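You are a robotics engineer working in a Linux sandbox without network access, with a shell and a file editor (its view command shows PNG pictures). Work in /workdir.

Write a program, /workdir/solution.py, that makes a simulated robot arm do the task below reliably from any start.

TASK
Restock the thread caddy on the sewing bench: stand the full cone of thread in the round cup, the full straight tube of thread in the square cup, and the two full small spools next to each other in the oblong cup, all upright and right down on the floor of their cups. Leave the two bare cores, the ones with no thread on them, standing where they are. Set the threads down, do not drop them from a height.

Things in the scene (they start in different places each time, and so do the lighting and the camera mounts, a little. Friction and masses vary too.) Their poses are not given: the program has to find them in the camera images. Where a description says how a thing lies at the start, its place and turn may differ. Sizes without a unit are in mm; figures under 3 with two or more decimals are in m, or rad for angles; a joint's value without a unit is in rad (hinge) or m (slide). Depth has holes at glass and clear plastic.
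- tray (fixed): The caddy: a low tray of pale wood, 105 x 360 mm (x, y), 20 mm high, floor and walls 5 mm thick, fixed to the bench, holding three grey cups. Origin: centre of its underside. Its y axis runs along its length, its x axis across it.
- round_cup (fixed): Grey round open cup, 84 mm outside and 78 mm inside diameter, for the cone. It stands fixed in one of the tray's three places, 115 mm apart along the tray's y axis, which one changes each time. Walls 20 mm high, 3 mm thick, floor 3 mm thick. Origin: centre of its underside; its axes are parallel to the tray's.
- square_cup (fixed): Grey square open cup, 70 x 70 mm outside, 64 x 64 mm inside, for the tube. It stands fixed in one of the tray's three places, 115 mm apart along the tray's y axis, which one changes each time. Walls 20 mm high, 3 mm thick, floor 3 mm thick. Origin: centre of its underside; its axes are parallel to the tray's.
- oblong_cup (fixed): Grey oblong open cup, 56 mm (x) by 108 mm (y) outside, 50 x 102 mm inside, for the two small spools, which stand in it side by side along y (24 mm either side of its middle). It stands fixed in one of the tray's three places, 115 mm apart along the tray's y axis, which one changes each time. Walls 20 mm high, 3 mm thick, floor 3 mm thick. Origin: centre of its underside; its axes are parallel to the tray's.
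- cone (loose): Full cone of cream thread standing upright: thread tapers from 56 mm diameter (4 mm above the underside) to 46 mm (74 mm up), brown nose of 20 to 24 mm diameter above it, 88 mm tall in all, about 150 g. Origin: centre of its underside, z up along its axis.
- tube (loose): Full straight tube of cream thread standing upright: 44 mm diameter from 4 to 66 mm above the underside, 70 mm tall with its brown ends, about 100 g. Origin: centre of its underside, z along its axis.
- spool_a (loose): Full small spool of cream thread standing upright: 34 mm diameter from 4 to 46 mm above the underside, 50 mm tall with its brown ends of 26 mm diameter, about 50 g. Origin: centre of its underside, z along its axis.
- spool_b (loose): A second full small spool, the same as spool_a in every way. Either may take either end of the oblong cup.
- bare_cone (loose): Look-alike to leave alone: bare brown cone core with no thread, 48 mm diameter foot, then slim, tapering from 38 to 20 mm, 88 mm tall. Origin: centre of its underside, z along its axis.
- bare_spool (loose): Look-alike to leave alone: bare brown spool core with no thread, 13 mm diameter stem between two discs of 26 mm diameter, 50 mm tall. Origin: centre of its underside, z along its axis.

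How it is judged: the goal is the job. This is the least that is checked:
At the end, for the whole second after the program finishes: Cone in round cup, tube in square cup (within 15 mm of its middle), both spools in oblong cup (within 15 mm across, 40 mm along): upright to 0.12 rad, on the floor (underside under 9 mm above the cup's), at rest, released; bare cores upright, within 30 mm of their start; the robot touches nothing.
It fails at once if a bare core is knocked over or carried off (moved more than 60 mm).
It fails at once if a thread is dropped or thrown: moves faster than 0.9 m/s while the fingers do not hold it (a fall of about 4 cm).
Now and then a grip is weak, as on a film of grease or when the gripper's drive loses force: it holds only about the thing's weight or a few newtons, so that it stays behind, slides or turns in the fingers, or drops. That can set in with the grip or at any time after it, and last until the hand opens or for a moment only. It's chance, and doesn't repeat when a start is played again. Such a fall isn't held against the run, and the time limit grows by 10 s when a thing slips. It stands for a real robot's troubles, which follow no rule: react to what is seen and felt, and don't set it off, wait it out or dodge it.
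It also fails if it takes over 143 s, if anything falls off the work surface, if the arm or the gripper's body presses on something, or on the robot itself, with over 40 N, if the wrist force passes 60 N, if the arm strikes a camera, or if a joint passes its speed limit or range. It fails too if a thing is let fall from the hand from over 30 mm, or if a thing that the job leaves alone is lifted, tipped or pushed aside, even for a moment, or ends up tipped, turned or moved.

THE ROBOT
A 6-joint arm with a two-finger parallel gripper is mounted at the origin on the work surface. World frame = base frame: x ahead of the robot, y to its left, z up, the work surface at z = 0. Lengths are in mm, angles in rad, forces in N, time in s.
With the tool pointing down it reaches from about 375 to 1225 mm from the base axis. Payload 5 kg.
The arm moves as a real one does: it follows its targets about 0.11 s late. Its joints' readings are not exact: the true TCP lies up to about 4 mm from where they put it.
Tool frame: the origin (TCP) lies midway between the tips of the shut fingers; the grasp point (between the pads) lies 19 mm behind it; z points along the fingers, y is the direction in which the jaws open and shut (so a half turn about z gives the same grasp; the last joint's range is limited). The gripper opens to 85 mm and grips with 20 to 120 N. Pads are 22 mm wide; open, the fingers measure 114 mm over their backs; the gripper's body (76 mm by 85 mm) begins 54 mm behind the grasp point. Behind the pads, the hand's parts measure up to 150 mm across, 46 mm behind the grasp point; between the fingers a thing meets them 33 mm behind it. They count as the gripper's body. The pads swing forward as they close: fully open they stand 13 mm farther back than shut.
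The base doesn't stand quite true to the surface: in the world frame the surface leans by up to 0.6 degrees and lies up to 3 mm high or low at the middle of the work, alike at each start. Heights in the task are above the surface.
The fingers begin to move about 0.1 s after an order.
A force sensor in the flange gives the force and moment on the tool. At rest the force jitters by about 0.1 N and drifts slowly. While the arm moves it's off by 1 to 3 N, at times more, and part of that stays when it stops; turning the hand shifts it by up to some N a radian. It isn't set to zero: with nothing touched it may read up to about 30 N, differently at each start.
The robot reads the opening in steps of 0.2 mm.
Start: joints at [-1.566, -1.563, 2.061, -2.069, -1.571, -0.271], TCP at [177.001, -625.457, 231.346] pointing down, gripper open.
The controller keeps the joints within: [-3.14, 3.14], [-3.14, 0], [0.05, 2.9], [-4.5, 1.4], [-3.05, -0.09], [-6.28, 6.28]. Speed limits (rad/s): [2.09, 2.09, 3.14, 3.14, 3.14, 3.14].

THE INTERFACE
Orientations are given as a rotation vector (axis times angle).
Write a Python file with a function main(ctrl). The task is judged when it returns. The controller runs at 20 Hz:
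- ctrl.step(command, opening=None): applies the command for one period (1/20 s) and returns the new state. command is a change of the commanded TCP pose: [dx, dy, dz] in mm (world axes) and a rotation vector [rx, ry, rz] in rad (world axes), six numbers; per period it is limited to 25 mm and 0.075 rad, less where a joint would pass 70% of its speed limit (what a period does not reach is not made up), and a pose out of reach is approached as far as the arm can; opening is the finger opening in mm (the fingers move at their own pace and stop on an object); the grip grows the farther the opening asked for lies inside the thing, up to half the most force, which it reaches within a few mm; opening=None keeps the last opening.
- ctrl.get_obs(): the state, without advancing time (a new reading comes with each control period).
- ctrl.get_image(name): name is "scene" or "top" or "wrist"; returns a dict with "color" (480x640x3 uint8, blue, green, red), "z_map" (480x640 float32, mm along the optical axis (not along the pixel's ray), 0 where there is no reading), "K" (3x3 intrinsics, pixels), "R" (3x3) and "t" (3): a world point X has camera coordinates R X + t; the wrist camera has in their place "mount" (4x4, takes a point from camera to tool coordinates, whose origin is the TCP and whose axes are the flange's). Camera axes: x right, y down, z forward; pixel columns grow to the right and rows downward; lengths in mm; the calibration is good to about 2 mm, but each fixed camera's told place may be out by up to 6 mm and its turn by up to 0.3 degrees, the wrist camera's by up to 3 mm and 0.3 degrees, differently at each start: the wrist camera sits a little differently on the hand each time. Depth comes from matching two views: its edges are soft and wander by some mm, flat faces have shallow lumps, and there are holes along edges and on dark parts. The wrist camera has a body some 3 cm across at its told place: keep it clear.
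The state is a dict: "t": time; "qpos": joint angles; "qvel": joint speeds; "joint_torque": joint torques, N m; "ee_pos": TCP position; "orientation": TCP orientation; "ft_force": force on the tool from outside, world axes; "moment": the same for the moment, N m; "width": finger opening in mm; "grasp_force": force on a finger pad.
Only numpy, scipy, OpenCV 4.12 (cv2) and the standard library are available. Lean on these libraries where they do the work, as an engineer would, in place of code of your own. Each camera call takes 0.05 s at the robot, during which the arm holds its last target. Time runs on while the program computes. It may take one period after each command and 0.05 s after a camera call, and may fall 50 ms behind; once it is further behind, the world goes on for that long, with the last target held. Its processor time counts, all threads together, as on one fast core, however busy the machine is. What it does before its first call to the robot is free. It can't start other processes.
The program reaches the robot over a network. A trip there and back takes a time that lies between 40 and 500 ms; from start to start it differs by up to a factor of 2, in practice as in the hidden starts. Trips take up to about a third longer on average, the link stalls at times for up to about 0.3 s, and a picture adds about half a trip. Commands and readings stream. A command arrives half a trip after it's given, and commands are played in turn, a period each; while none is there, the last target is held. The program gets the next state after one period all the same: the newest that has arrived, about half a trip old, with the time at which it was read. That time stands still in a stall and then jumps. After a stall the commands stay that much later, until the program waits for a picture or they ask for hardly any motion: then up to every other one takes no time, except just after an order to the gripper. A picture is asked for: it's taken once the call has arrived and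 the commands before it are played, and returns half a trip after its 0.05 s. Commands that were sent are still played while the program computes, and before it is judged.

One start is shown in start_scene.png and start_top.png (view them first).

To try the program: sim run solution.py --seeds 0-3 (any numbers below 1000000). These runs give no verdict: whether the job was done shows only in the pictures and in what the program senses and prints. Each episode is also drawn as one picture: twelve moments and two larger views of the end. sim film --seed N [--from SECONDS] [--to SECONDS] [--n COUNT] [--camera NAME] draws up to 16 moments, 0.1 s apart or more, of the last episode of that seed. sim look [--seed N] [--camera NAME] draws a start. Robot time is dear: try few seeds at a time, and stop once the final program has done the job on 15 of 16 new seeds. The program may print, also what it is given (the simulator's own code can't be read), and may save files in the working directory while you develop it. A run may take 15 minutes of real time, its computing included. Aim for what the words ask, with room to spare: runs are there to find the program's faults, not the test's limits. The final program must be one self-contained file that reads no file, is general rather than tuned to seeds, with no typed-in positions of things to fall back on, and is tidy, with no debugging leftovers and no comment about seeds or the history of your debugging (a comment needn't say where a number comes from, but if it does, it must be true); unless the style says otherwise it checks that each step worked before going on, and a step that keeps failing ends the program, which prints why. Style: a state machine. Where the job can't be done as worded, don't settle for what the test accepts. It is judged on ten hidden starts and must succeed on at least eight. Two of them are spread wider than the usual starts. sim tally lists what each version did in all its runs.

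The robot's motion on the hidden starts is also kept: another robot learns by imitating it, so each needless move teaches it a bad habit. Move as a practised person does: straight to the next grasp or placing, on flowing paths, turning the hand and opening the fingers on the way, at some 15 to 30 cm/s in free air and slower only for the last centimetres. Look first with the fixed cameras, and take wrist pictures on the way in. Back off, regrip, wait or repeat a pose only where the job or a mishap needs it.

```bash
cd /workdir; ls -la; sim --help; nproc; python3 -V
```

View /workdir/start_scene.png

View /workdir/start_top.png

```text
total 776
drwxr-xr-x  3 agent agent   4096 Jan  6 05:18 .
drwxr-xr-x 23 root  root    4096 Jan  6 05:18 ..
drwxr-xr-x  2 agent agent   4096 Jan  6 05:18 pics
-rw-r--r--  1 agent agent 404011 Jan  1  1970 start_scene.png
-rw-r--r--  1 agent agent 375845 Jan  1  1970 start_top.png
usage: sim [-h] {run,look,film,tally} ...

positional arguments:
  {run,look,film,tally}

options:
  -h, --help            show this help message and exit
4
Python 3.13.15
```

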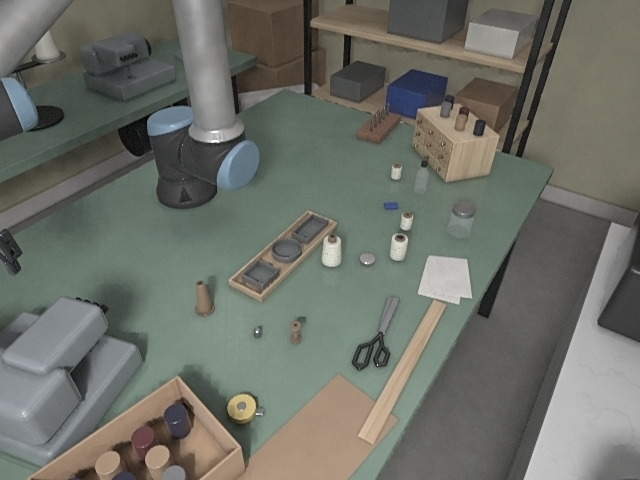

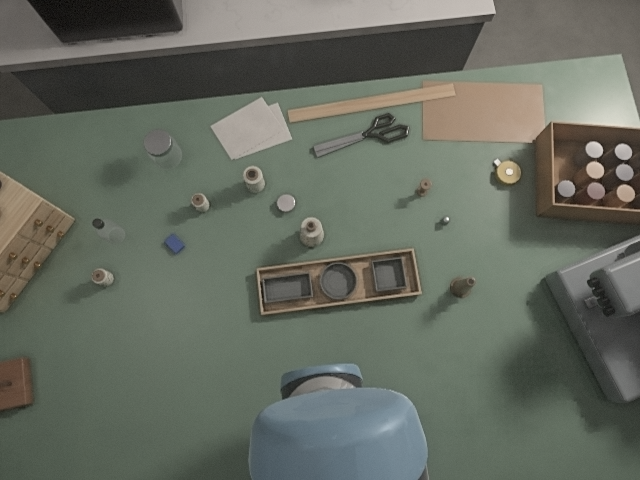

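```bash
cd /workdir; for c in run look film tally; do sim $c --help; done; ls pics; python3 -c "import scipy,cv2,numpy;print(scipy.__version__,cv2.__version__,numpy.__version__)"; python3 -c "import matplotlib"; for s in 1 2 3 4 5 6; do sim look --seed $s --camera top; done
```

```text
usage: sim run [-h] [--seeds SEEDS] [--film] program

positional arguments:
  program

options:
  -h, --help     show this help message and exit
  --seeds SEEDS
  --film
usage: sim look [-h] [--seed SEED] [--camera CAMERA]

options:
  -h, --help       show this help message and exit
  --seed SEED
  --camera CAMERA
usage: sim film [-h] [--seed SEED] [--from START] [--to STOP] [--n N]
                [--camera CAMERA]

options:
  -h, --help       show this help message and exit
  --seed SEED
  --from START
  --to STOP
  --n N
  --camera CAMERA
usage: sim tally [-h] [program]

positional arguments:
  program

options:
  -h, --help  show this help message and exit
1.16.1 4.12.0 2.3.5
picture: /workdir/pics/look_1.png
picture: /workdir/pics/look_2.png
picture: /workdir/pics/look_3.png
picture: /workdir/pics/look_4.png
picture: /workdir/pics/look_5.png
picture: /workdir/pics/look_6.png
Traceback (most recent call last):
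  File "<string>", line 1, in <module>
    import matplotlib
ModuleNotFoundError: No module named 'matplotlib'
```

```bash
cd /workdir; python3 -c "
import cv2,numpy as np
a=[cv2.imread(f'pics/look_{i}.png') for i in range(1,7)]
print(a[0].shape)
cv2.imwrite('m.png',np.vstack([np.hstack(a[i:i+2]) for i in (0,2,4)]))"; sim look --seed 1 --camera wrist
```

View /workdir/m.png

```text
(480, 640, 3)
picture: /workdir/pics/look_7.png
```

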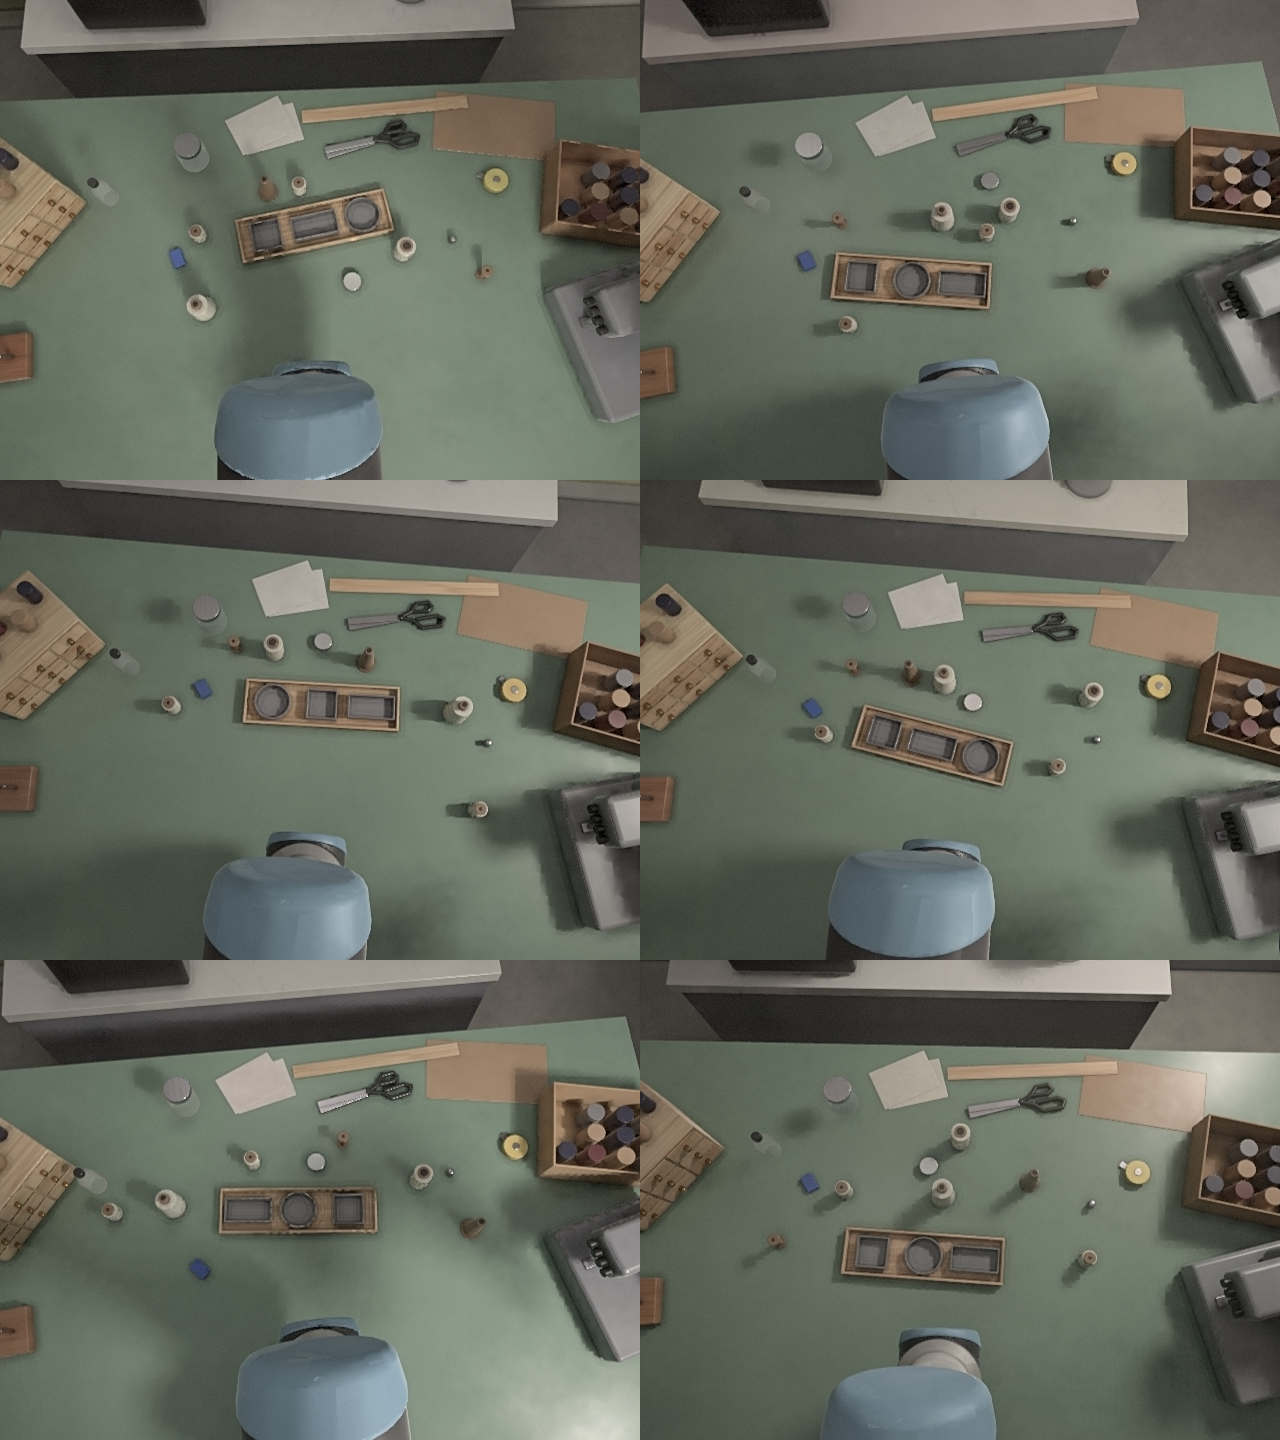

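```bash
cd /workdir; mkdir -p data; cat > grab.py <<'E'
import pickle,time,numpy as np,os
def main(ctrl):
    d={'obs':ctrl.get_obs()}
    for n in ('top','scene','wrist'):
        d[n]=ctrl.get_image(n); print(n,ctrl.get_obs()['t'])
    k=len(os.listdir('/workdir/data'))
    name='/workdir/data/g_%d.pkl'%int(d['top']['color'].sum()%100000)
    pickle.dump(d,open(name,'wb')); print(name)
    print(d['obs'])
    for n in ('top','scene'): print(n,d[n]['K'].round(1).tolist(),(-d[n]['R'].T@d[n]['t']).round(1))
    print(d['wrist']['K'],d['wrist']['mount'].round(3))
E
time sim run grab.py --seeds 0-7
```

View /workdir/pics/look_7.png

```text
seed 0: ran (1.92 s)
  peaks (forces smoothed over 0.04 s; joint_speed as a share of its limit): {'wrist_N': 0.03, 'joint_speed': 0.0}
  printed:
    top 0.1583
    scene 0.3667
    wrist 0.575
    /workdir/data/g_66698.pkl
    {'t': 0.0, 'qpos': array([-1.56600203, -1.56330089,  2.06120359, -2.06879906, -1.57079946,
           -0.27100524]), 'qvel': array([ 0.00169514, -0.00118647, -0.00368063, -0.00164313, -0.00271684,
           -0.00036143]), 'joint_torque': array([-3.61545517e-01, -4.15546553e+01, -4.15465889e+01, -4.14763844e+00,
           -5.58459659e-03,  9.17234975e-03]), 'ee_pos': array([ 176.99973328, -625.45494478,  231.3443598 ]), 'orientation': array([ 2.50565444e+00, -1.89493769e+00,  9.14688036e-05]), 'ft_force': array([  6.55478923,  12.33183172, -20.63881891]), 'moment': array([ 0.41857409, -0.02315797,  0.11970677]), 'grasp_force': 0.0, 'width': 85.47}
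    top [[518.1, 0.0, 318.4], [0.0, 518.1, 244.2], [0.0, 0.0, 1.0]] [ 264.4  -31.8 1164.9]
    scene [[485.9, 0.0, 321.6], [0.0, 485.9, 241.1], [0.0, 0.0, 1.0]] [1050.  -844.   926.7]
    [[509.77299357   0.         327.37238921]
     [  0.         509.77299357 242.48782535]
     [  0.           0.           1.        ]] [[ 0.0000e+00 -9.6400e-01 -2.6600e-01  6.7564e+01]
     [ 1.0000e+00  0.0000e+00 -1.0000e-03 -1.0920e+00]
     [ 1.0000e-03 -2.6600e-01  9.6400e-01 -1.4212e+02]
     [ 0.0000e+00  0.0000e+00  0.0000e+00  1.0000e+00]]
seed 1: ran (1.91 s)
  peaks (forces smoothed over 0.04 s; joint_speed as a share of its limit): {'wrist_N': 0.03, 'joint_speed': 0.0}
  printed:
    top 0.15
    scene 0.3583
    wrist 0.5583
    /workdir/data/g_82572.pkl
    {'t': 0.0, 'qpos': array([-1.56599961, -1.56329867,  2.06120022, -2.06880146, -1.57079877,
           -0.27099884]), 'qvel': array([-0.0008984 ,  0.00064179, -0.00312748, -0.00023831,  0.00450015,
            0.00291101]), 'joint_torque': array([-3.56624075e-01, -4.15844153e+01, -4.15353564e+01, -4.14426809e+00,
            1.94939736e-02,  2.12285353e-02]), 'ee_pos': array([ 177.00145686, -625.45722276,  231.3453574 ]), 'orientation': array([ 2.50564874e+00, -1.89494121e+00,  9.57196253e-05]), 'ft_force': array([  1.76279407, -11.94628676,  -5.32712473]), 'moment': array([ 0.03275531, -0.00625707,  0.03371584]), 'grasp_force': 0.0, 'width': 85.47}
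    top [[518.1, 0.0, 318.4], [0.0, 518.1, 244.2], [0.0, 0.0, 1.0]] [ 246.9  -21.4 1186. ]
    scene [[485.9, 0.0, 321.6], [0.0, 485.9, 241.1], [0.0, 0.0, 1.0]] [1052.9 -865.1  888.2]
    [[509.77299357   0.         327.37238921]
     [  0.         509.77299357 242.48782535]
     [  0.           0.           1.        ]] [[ 0.00000e+00 -9.64000e-01 -2.66000e-01  6.75640e+01]
     [ 1.00000e+00  0.00000e+00 -1.00000e-03 -1.09300e+00]
     [ 1.00000e-03 -2.66000e-01  9.64000e-01 -1.42125e+02]
     [ 0.00000e+00  0.00000e+00  0.00000e+00  1.00000e+00]]
seed 2: ran (1.8 s)
  peaks (forces smoothed over 0.04 s; joint_speed as a share of its limit): {'wrist_N': 0.03, 'joint_speed': 0.0}
  printed:
    top 0.1333
    scene 0.3
    wrist 0.4667
    /workdir/data/g_99526.pkl
    {'t': 0.0, 'qpos': array([-1.56599636, -1.56329859,  2.06120177, -2.06879928, -1.5708014 ,
           -0.2709969 ]), 'qvel': array([-0.00136609, -0.0016998 ,  0.00246015,  0.00127096,  0.00268288,
           -0.00311917]), 'joint_torque': array([-3.61463988e-01, -4.16044202e+01, -4.15474758e+01, -4.14809087e+00,
           -3.52530954e-03, -1.62533787e-02]), 'ee_pos': array([ 177.00272265, -625.45514684,  231.34407674]), 'orientation': array([ 2.50565114e+00, -1.89494043e+00,  8.87937765e-05]), 'ft_force': array([ -0.49246701,  -4.39607182, -17.76223846]), 'moment': array([ 0.0842923 , -0.27120215,  0.06561707]), 'grasp_force': 0.0, 'width': 85.47}
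    top [[518.1, 0.0, 318.4], [0.0, 518.1, 244.2], [0.0, 0.0, 1.0]] [ 258.3   -4.5 1191.5]
    scene [[485.9, 0.0, 321.6], [0.0, 485.9, 241.1], [0.0, 0.0, 1.0]] [1069.3 -837.7  912.6]
    [[509.77299357   0.         327.37238921]
     [  0.         509.77299357 242.48782535]
     [  0.           0.           1.        ]] [[ 0.00000e+00 -9.64000e-01 -2.66000e-01  6.75570e+01]
     [ 1.00000e+00  0.00000e+00 -1.00000e-03 -1.09500e+00]
     [ 1.00000e-03 -2.66000e-01  9.64000e-01 -1.42132e+02]
     [ 0.00000e+00  0.00000e+00  0.00000e+00  1.00000e+00]]
seed 3: ran (1.81 s)
  peaks (forces smoothed over 0.04 s; joint_speed as a share of its limit): {'wrist_N': 0.03, 'joint_speed': 0.0}
  printed:
    top 0.125
    scene 0.2917
    wrist 0.4667
    /workdir/data/g_49895.pkl
    {'t': 0.0, 'qpos': array([-1.5659987 , -1.56329903,  2.06119936, -2.06879956, -1.57079552,
           -0.27100012]), 'qvel': array([-0.00198373,  0.00185455,  0.00048562,  0.00201752, -0.00033054,
           -0.00223843]), 'joint_torque': array([-3.80458749e-01, -4.16380305e+01, -4.15525886e+01, -4.12262957e+00,
            7.18410587e-03, -3.16013082e-03]), 'ee_pos': array([ 177.00296904, -625.45697053,  231.34588388]), 'orientation': array([ 2.50565283e+00, -1.89494000e+00,  9.91203559e-05]), 'ft_force': array([5.8784561 , 0.11359919, 0.81702562]), 'moment': array([-0.00976792, -0.07503837,  0.05174164]), 'grasp_force': 0.0, 'width': 85.47}
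    top [[518.1, 0.0, 318.4], [0.0, 518.1, 244.2], [0.0, 0.0, 1.0]] [ 271.3  -21.3 1192.3]
    scene [[485.9, 0.0, 321.6], [0.0, 485.9, 241.1], [0.0, 0.0, 1.0]] [1068.6 -853.2  913.7]
    [[509.77299357   0.         327.37238921]
     [  0.         509.77299357 242.48782535]
     [  0.           0.           1.        ]] [[ 0.00000e+00 -9.64000e-01 -2.66000e-01  6.75620e+01]
     [ 1.00000e+00  0.00000e+00 -1.00000e-03 -1.09300e+00]
     [ 1.00000e-03 -2.66000e-01  9.64000e-01 -1.42123e+02]
     [ 0.00000e+00  0.00000e+00  0.00000e+00  1.00000e+00]]
seed 4: ran (1.88 s)
  peaks (forces smoothed over 0.04 s; joint_speed as a share of its limit): {'wrist_N': 0.03, 'joint_speed': 0.0}
  printed:
    top 0.1417
    scene 0.35
    wrist 0.5333
    /workdir/data/g_87789.pkl
    {'t': 0.0, 'qpos': array([-1.56599904, -1.56329857,  2.06120109, -2.06879762, -1.57079827,
           -0.27100028]), 'qvel': array([-0.00059021,  0.00086877, -0.00099159, -0.00175631, -0.00132066,
            0.0005307 ]), 'joint_torque': array([-3.65421872e-01, -4.16220289e+01, -4.15526903e+01, -4.13909098e+00,
           -2.38215209e-02, -1.23246561e-02]), 'ee_pos': array([ 177.0019519 , -625.45552039,  231.34428961]), 'orientation': array([ 2.50565395e+00, -1.89494119e+00,  9.17535266e-05]), 'ft_force': array([-14.78578913,  -1.36149474,  -4.40071965]), 'moment': array([-0.0724992 ,  0.40883554,  0.12634728]), 'grasp_force': 0.0, 'width': 85.47}
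    top [[518.1, 0.0, 318.4], [0.0, 518.1, 244.2], [0.0, 0.0, 1.0]] [ 247.9  -34.5 1189.3]
    scene [[485.9, 0.0, 321.6], [0.0, 485.9, 241.1], [0.0, 0.0, 1.0]] [1066.1 -828.1  913.6]
    [[509.77299357   0.         327.37238921]
     [  0.         509.77299357 242.48782535]
     [  0.           0.           1.        ]] [[ 0.00000e+00 -9.64000e-01 -2.66000e-01  6.75670e+01]
     [ 1.00000e+00  0.00000e+00 -1.00000e-03 -1.09300e+00]
     [ 1.00000e-03 -2.66000e-01  9.64000e-01 -1.42125e+02]
     [ 0.00000e+00  0.00000e+00  0.00000e+00  1.00000e+00]]
seed 5: ran (1.93 s)
  peaks (forces smoothed over 0.04 s; joint_speed as a share of its limit): {'wrist_N': 0.03, 'joint_speed': 0.0}
  printed:
    top 0.1583
    scene 0.3583
    wrist 0.5833
    /workdir/data/g_40042.pkl
    {'t': 0.0, 'qpos': array([-1.56599852, -1.56330114,  2.06120046, -2.06880324, -1.57079781,
           -0.27100332]), 'qvel': array([ 0.0008388 ,  0.00393881, -0.00175327, -0.00342963,  0.00156626,
           -0.0004204 ]), 'joint_torque': array([-3.63177033e-01, -4.16636237e+01, -4.15754217e+01, -4.12863077e+00,
           -2.99126789e-02,  1.06602555e-02]), 'ee_pos': array([ 177.00242039, -625.45728351,  231.34696189]), 'orientation': array([ 2.50565195e+00, -1.89493267e+00,  1.00736106e-04]), 'ft_force': array([  2.71107514, -14.46436671,  -2.86830799]), 'moment': array([-0.98398069, -0.09465717, -0.4588723 ]), 'grasp_force': 0.0, 'width': 85.47}
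    top [[518.1, 0.0, 318.4], [0.0, 518.1, 244.2], [0.0, 0.0, 1.0]] [ 256.9   -9.5 1177.2]
    scene [[485.9, 0.0, 321.6], [0.0, 485.9, 241.1], [0.0, 0.0, 1.0]] [1056.4 -856.1  912.5]
    [[509.77299357   0.         327.37238921]
     [  0.         509.77299357 242.48782535]
     [  0.           0.           1.        ]] [[ 0.00000e+00 -9.64000e-01 -2.66000e-01  6.75560e+01]
     [ 1.00000e+00  0.00000e+00 -1.00000e-03 -1.09400e+00]
     [ 1.00000e-03 -2.66000e-01  9.64000e-01 -1.42128e+02]
     [ 0.00000e+00  0.00000e+00  0.00000e+00  1.00000e+00]]
seed 6: ran (1.86 s)
  peaks (forces smoothed over 0.04 s; joint_speed as a share of its limit): {'wrist_N': 0.03, 'joint_speed': 0.0}
  printed:
    top 0.1417
    scene 0.3333
    wrist 0.5167
    /workdir/data/g_72423.pkl
    {'t': 0.0, 'qpos': array([-1.56600225, -1.56330153,  2.06120037, -2.06880059, -1.57080221,
           -0.27099732]), 'qvel': array([-0.0022078 ,  0.0032142 ,  0.00035147, -0.00205243, -0.00079116,
            0.0008105 ]), 'joint_torque': array([-3.72478956e-01, -4.16244243e+01, -4.15489773e+01, -4.11782313e+00,
            1.81944157e-02,  1.02426192e-02]), 'ee_pos': array([ 176.99881025, -625.45721006,  231.34694684]), 'orientation': array([ 2.50564198e+00, -1.89494428e+00,  9.31806400e-05]), 'ft_force': array([-6.32717054, 16.49516022,  1.81418042]), 'moment': array([ 0.51255409,  0.24212478, -0.45477295]), 'grasp_force': 0.0, 'width': 85.47}
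    top [[518.1, 0.0, 318.4], [0.0, 518.1, 244.2], [0.0, 0.0, 1.0]] [ 284.   -35.5 1179.5]
    scene [[485.9, 0.0, 321.6], [0.0, 485.9, 241.1], [0.0, 0.0, 1.0]] [1051.7 -849.7  919.2]
    [[509.77299357   0.         327.37238921]
     [  0.         509.77299357 242.48782535]
     [  0.           0.           1.        ]] [[ 0.00000e+00 -9.64000e-01 -2.66000e-01  6.75640e+01]
     [ 1.00000e+00  0.00000e+00 -1.00000e-03 -1.09300e+00]
     [ 1.00000e-03 -2.66000e-01  9.64000e-01 -1.42124e+02]
     [ 0.00000e+00  0.00000e+00  0.00000e+00  1.00000e+00]]
seed 7: ran (1.8 s)
  peaks (forces smoothed over 0.04 s; joint_speed as a share of its limit): {'wrist_N': 0.03, 'joint_speed': 0.0}
  printed:
    top 0.1333
    scene 0.3
    wrist 0.4583
    /workdir/data/g_35888.pkl
    {'t': 0.0, 'qpos': array([-1.56600136, -1.56329849,  2.06119986, -2.06880417, -1.57079825,
           -0.27100254]), 'qvel': array([-0.00167587,  0.00012234,  0.00027334,  0.00025554,  0.00352021,
           -0.00252935]), 'joint_torque': array([-3.66011166e-01, -4.15988368e+01, -4.15673722e+01, -4.09617969e+00,
           -2.09149413e-02, -3.14669221e-02]), 'ee_pos': array([ 177.00051939, -625.45852855,  231.34579039]), 'orientation': array([ 2.50564901e+00, -1.89493758e+00,  9.91233863e-05]), 'ft_force': array([  3.48337445, -11.56893976,   1.2493489 ]), 'moment': array([-0.26933107, -0.09578942, -0.10895382]), 'grasp_force': 0.0, 'width': 85.47}
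    top [[518.1, 0.0, 318.4], [0.0, 518.1, 244.2], [0.0, 0.0, 1.0]] [ 243.7  -30.7 1169.9]
    scene [[485.9, 0.0, 321.6], [0.0, 485.9, 241.1], [0.0, 0.0, 1.0]] [1044.4 -860.9  887.5]
    [[509.77299357   0.         327.37238921]
     [  0.         509.77299357 242.48782535]
     [  0.           0.           1.        ]] [[ 0.00000e+00 -9.64000e-01 -2.66000e-01  6.75680e+01]
     [ 1.00000e+00  0.00000e+00 -1.00000e-03 -1.09400e+00]
     [ 1.00000e-03 -2.66000e-01  9.64000e-01 -1.42129e+02]
     [ 0.00000e+00  0.00000e+00  0.00000e+00  1.00000e+00]]
8 run

real	0m12.752s
user	0m0.042s
sys	0m0.004s
```

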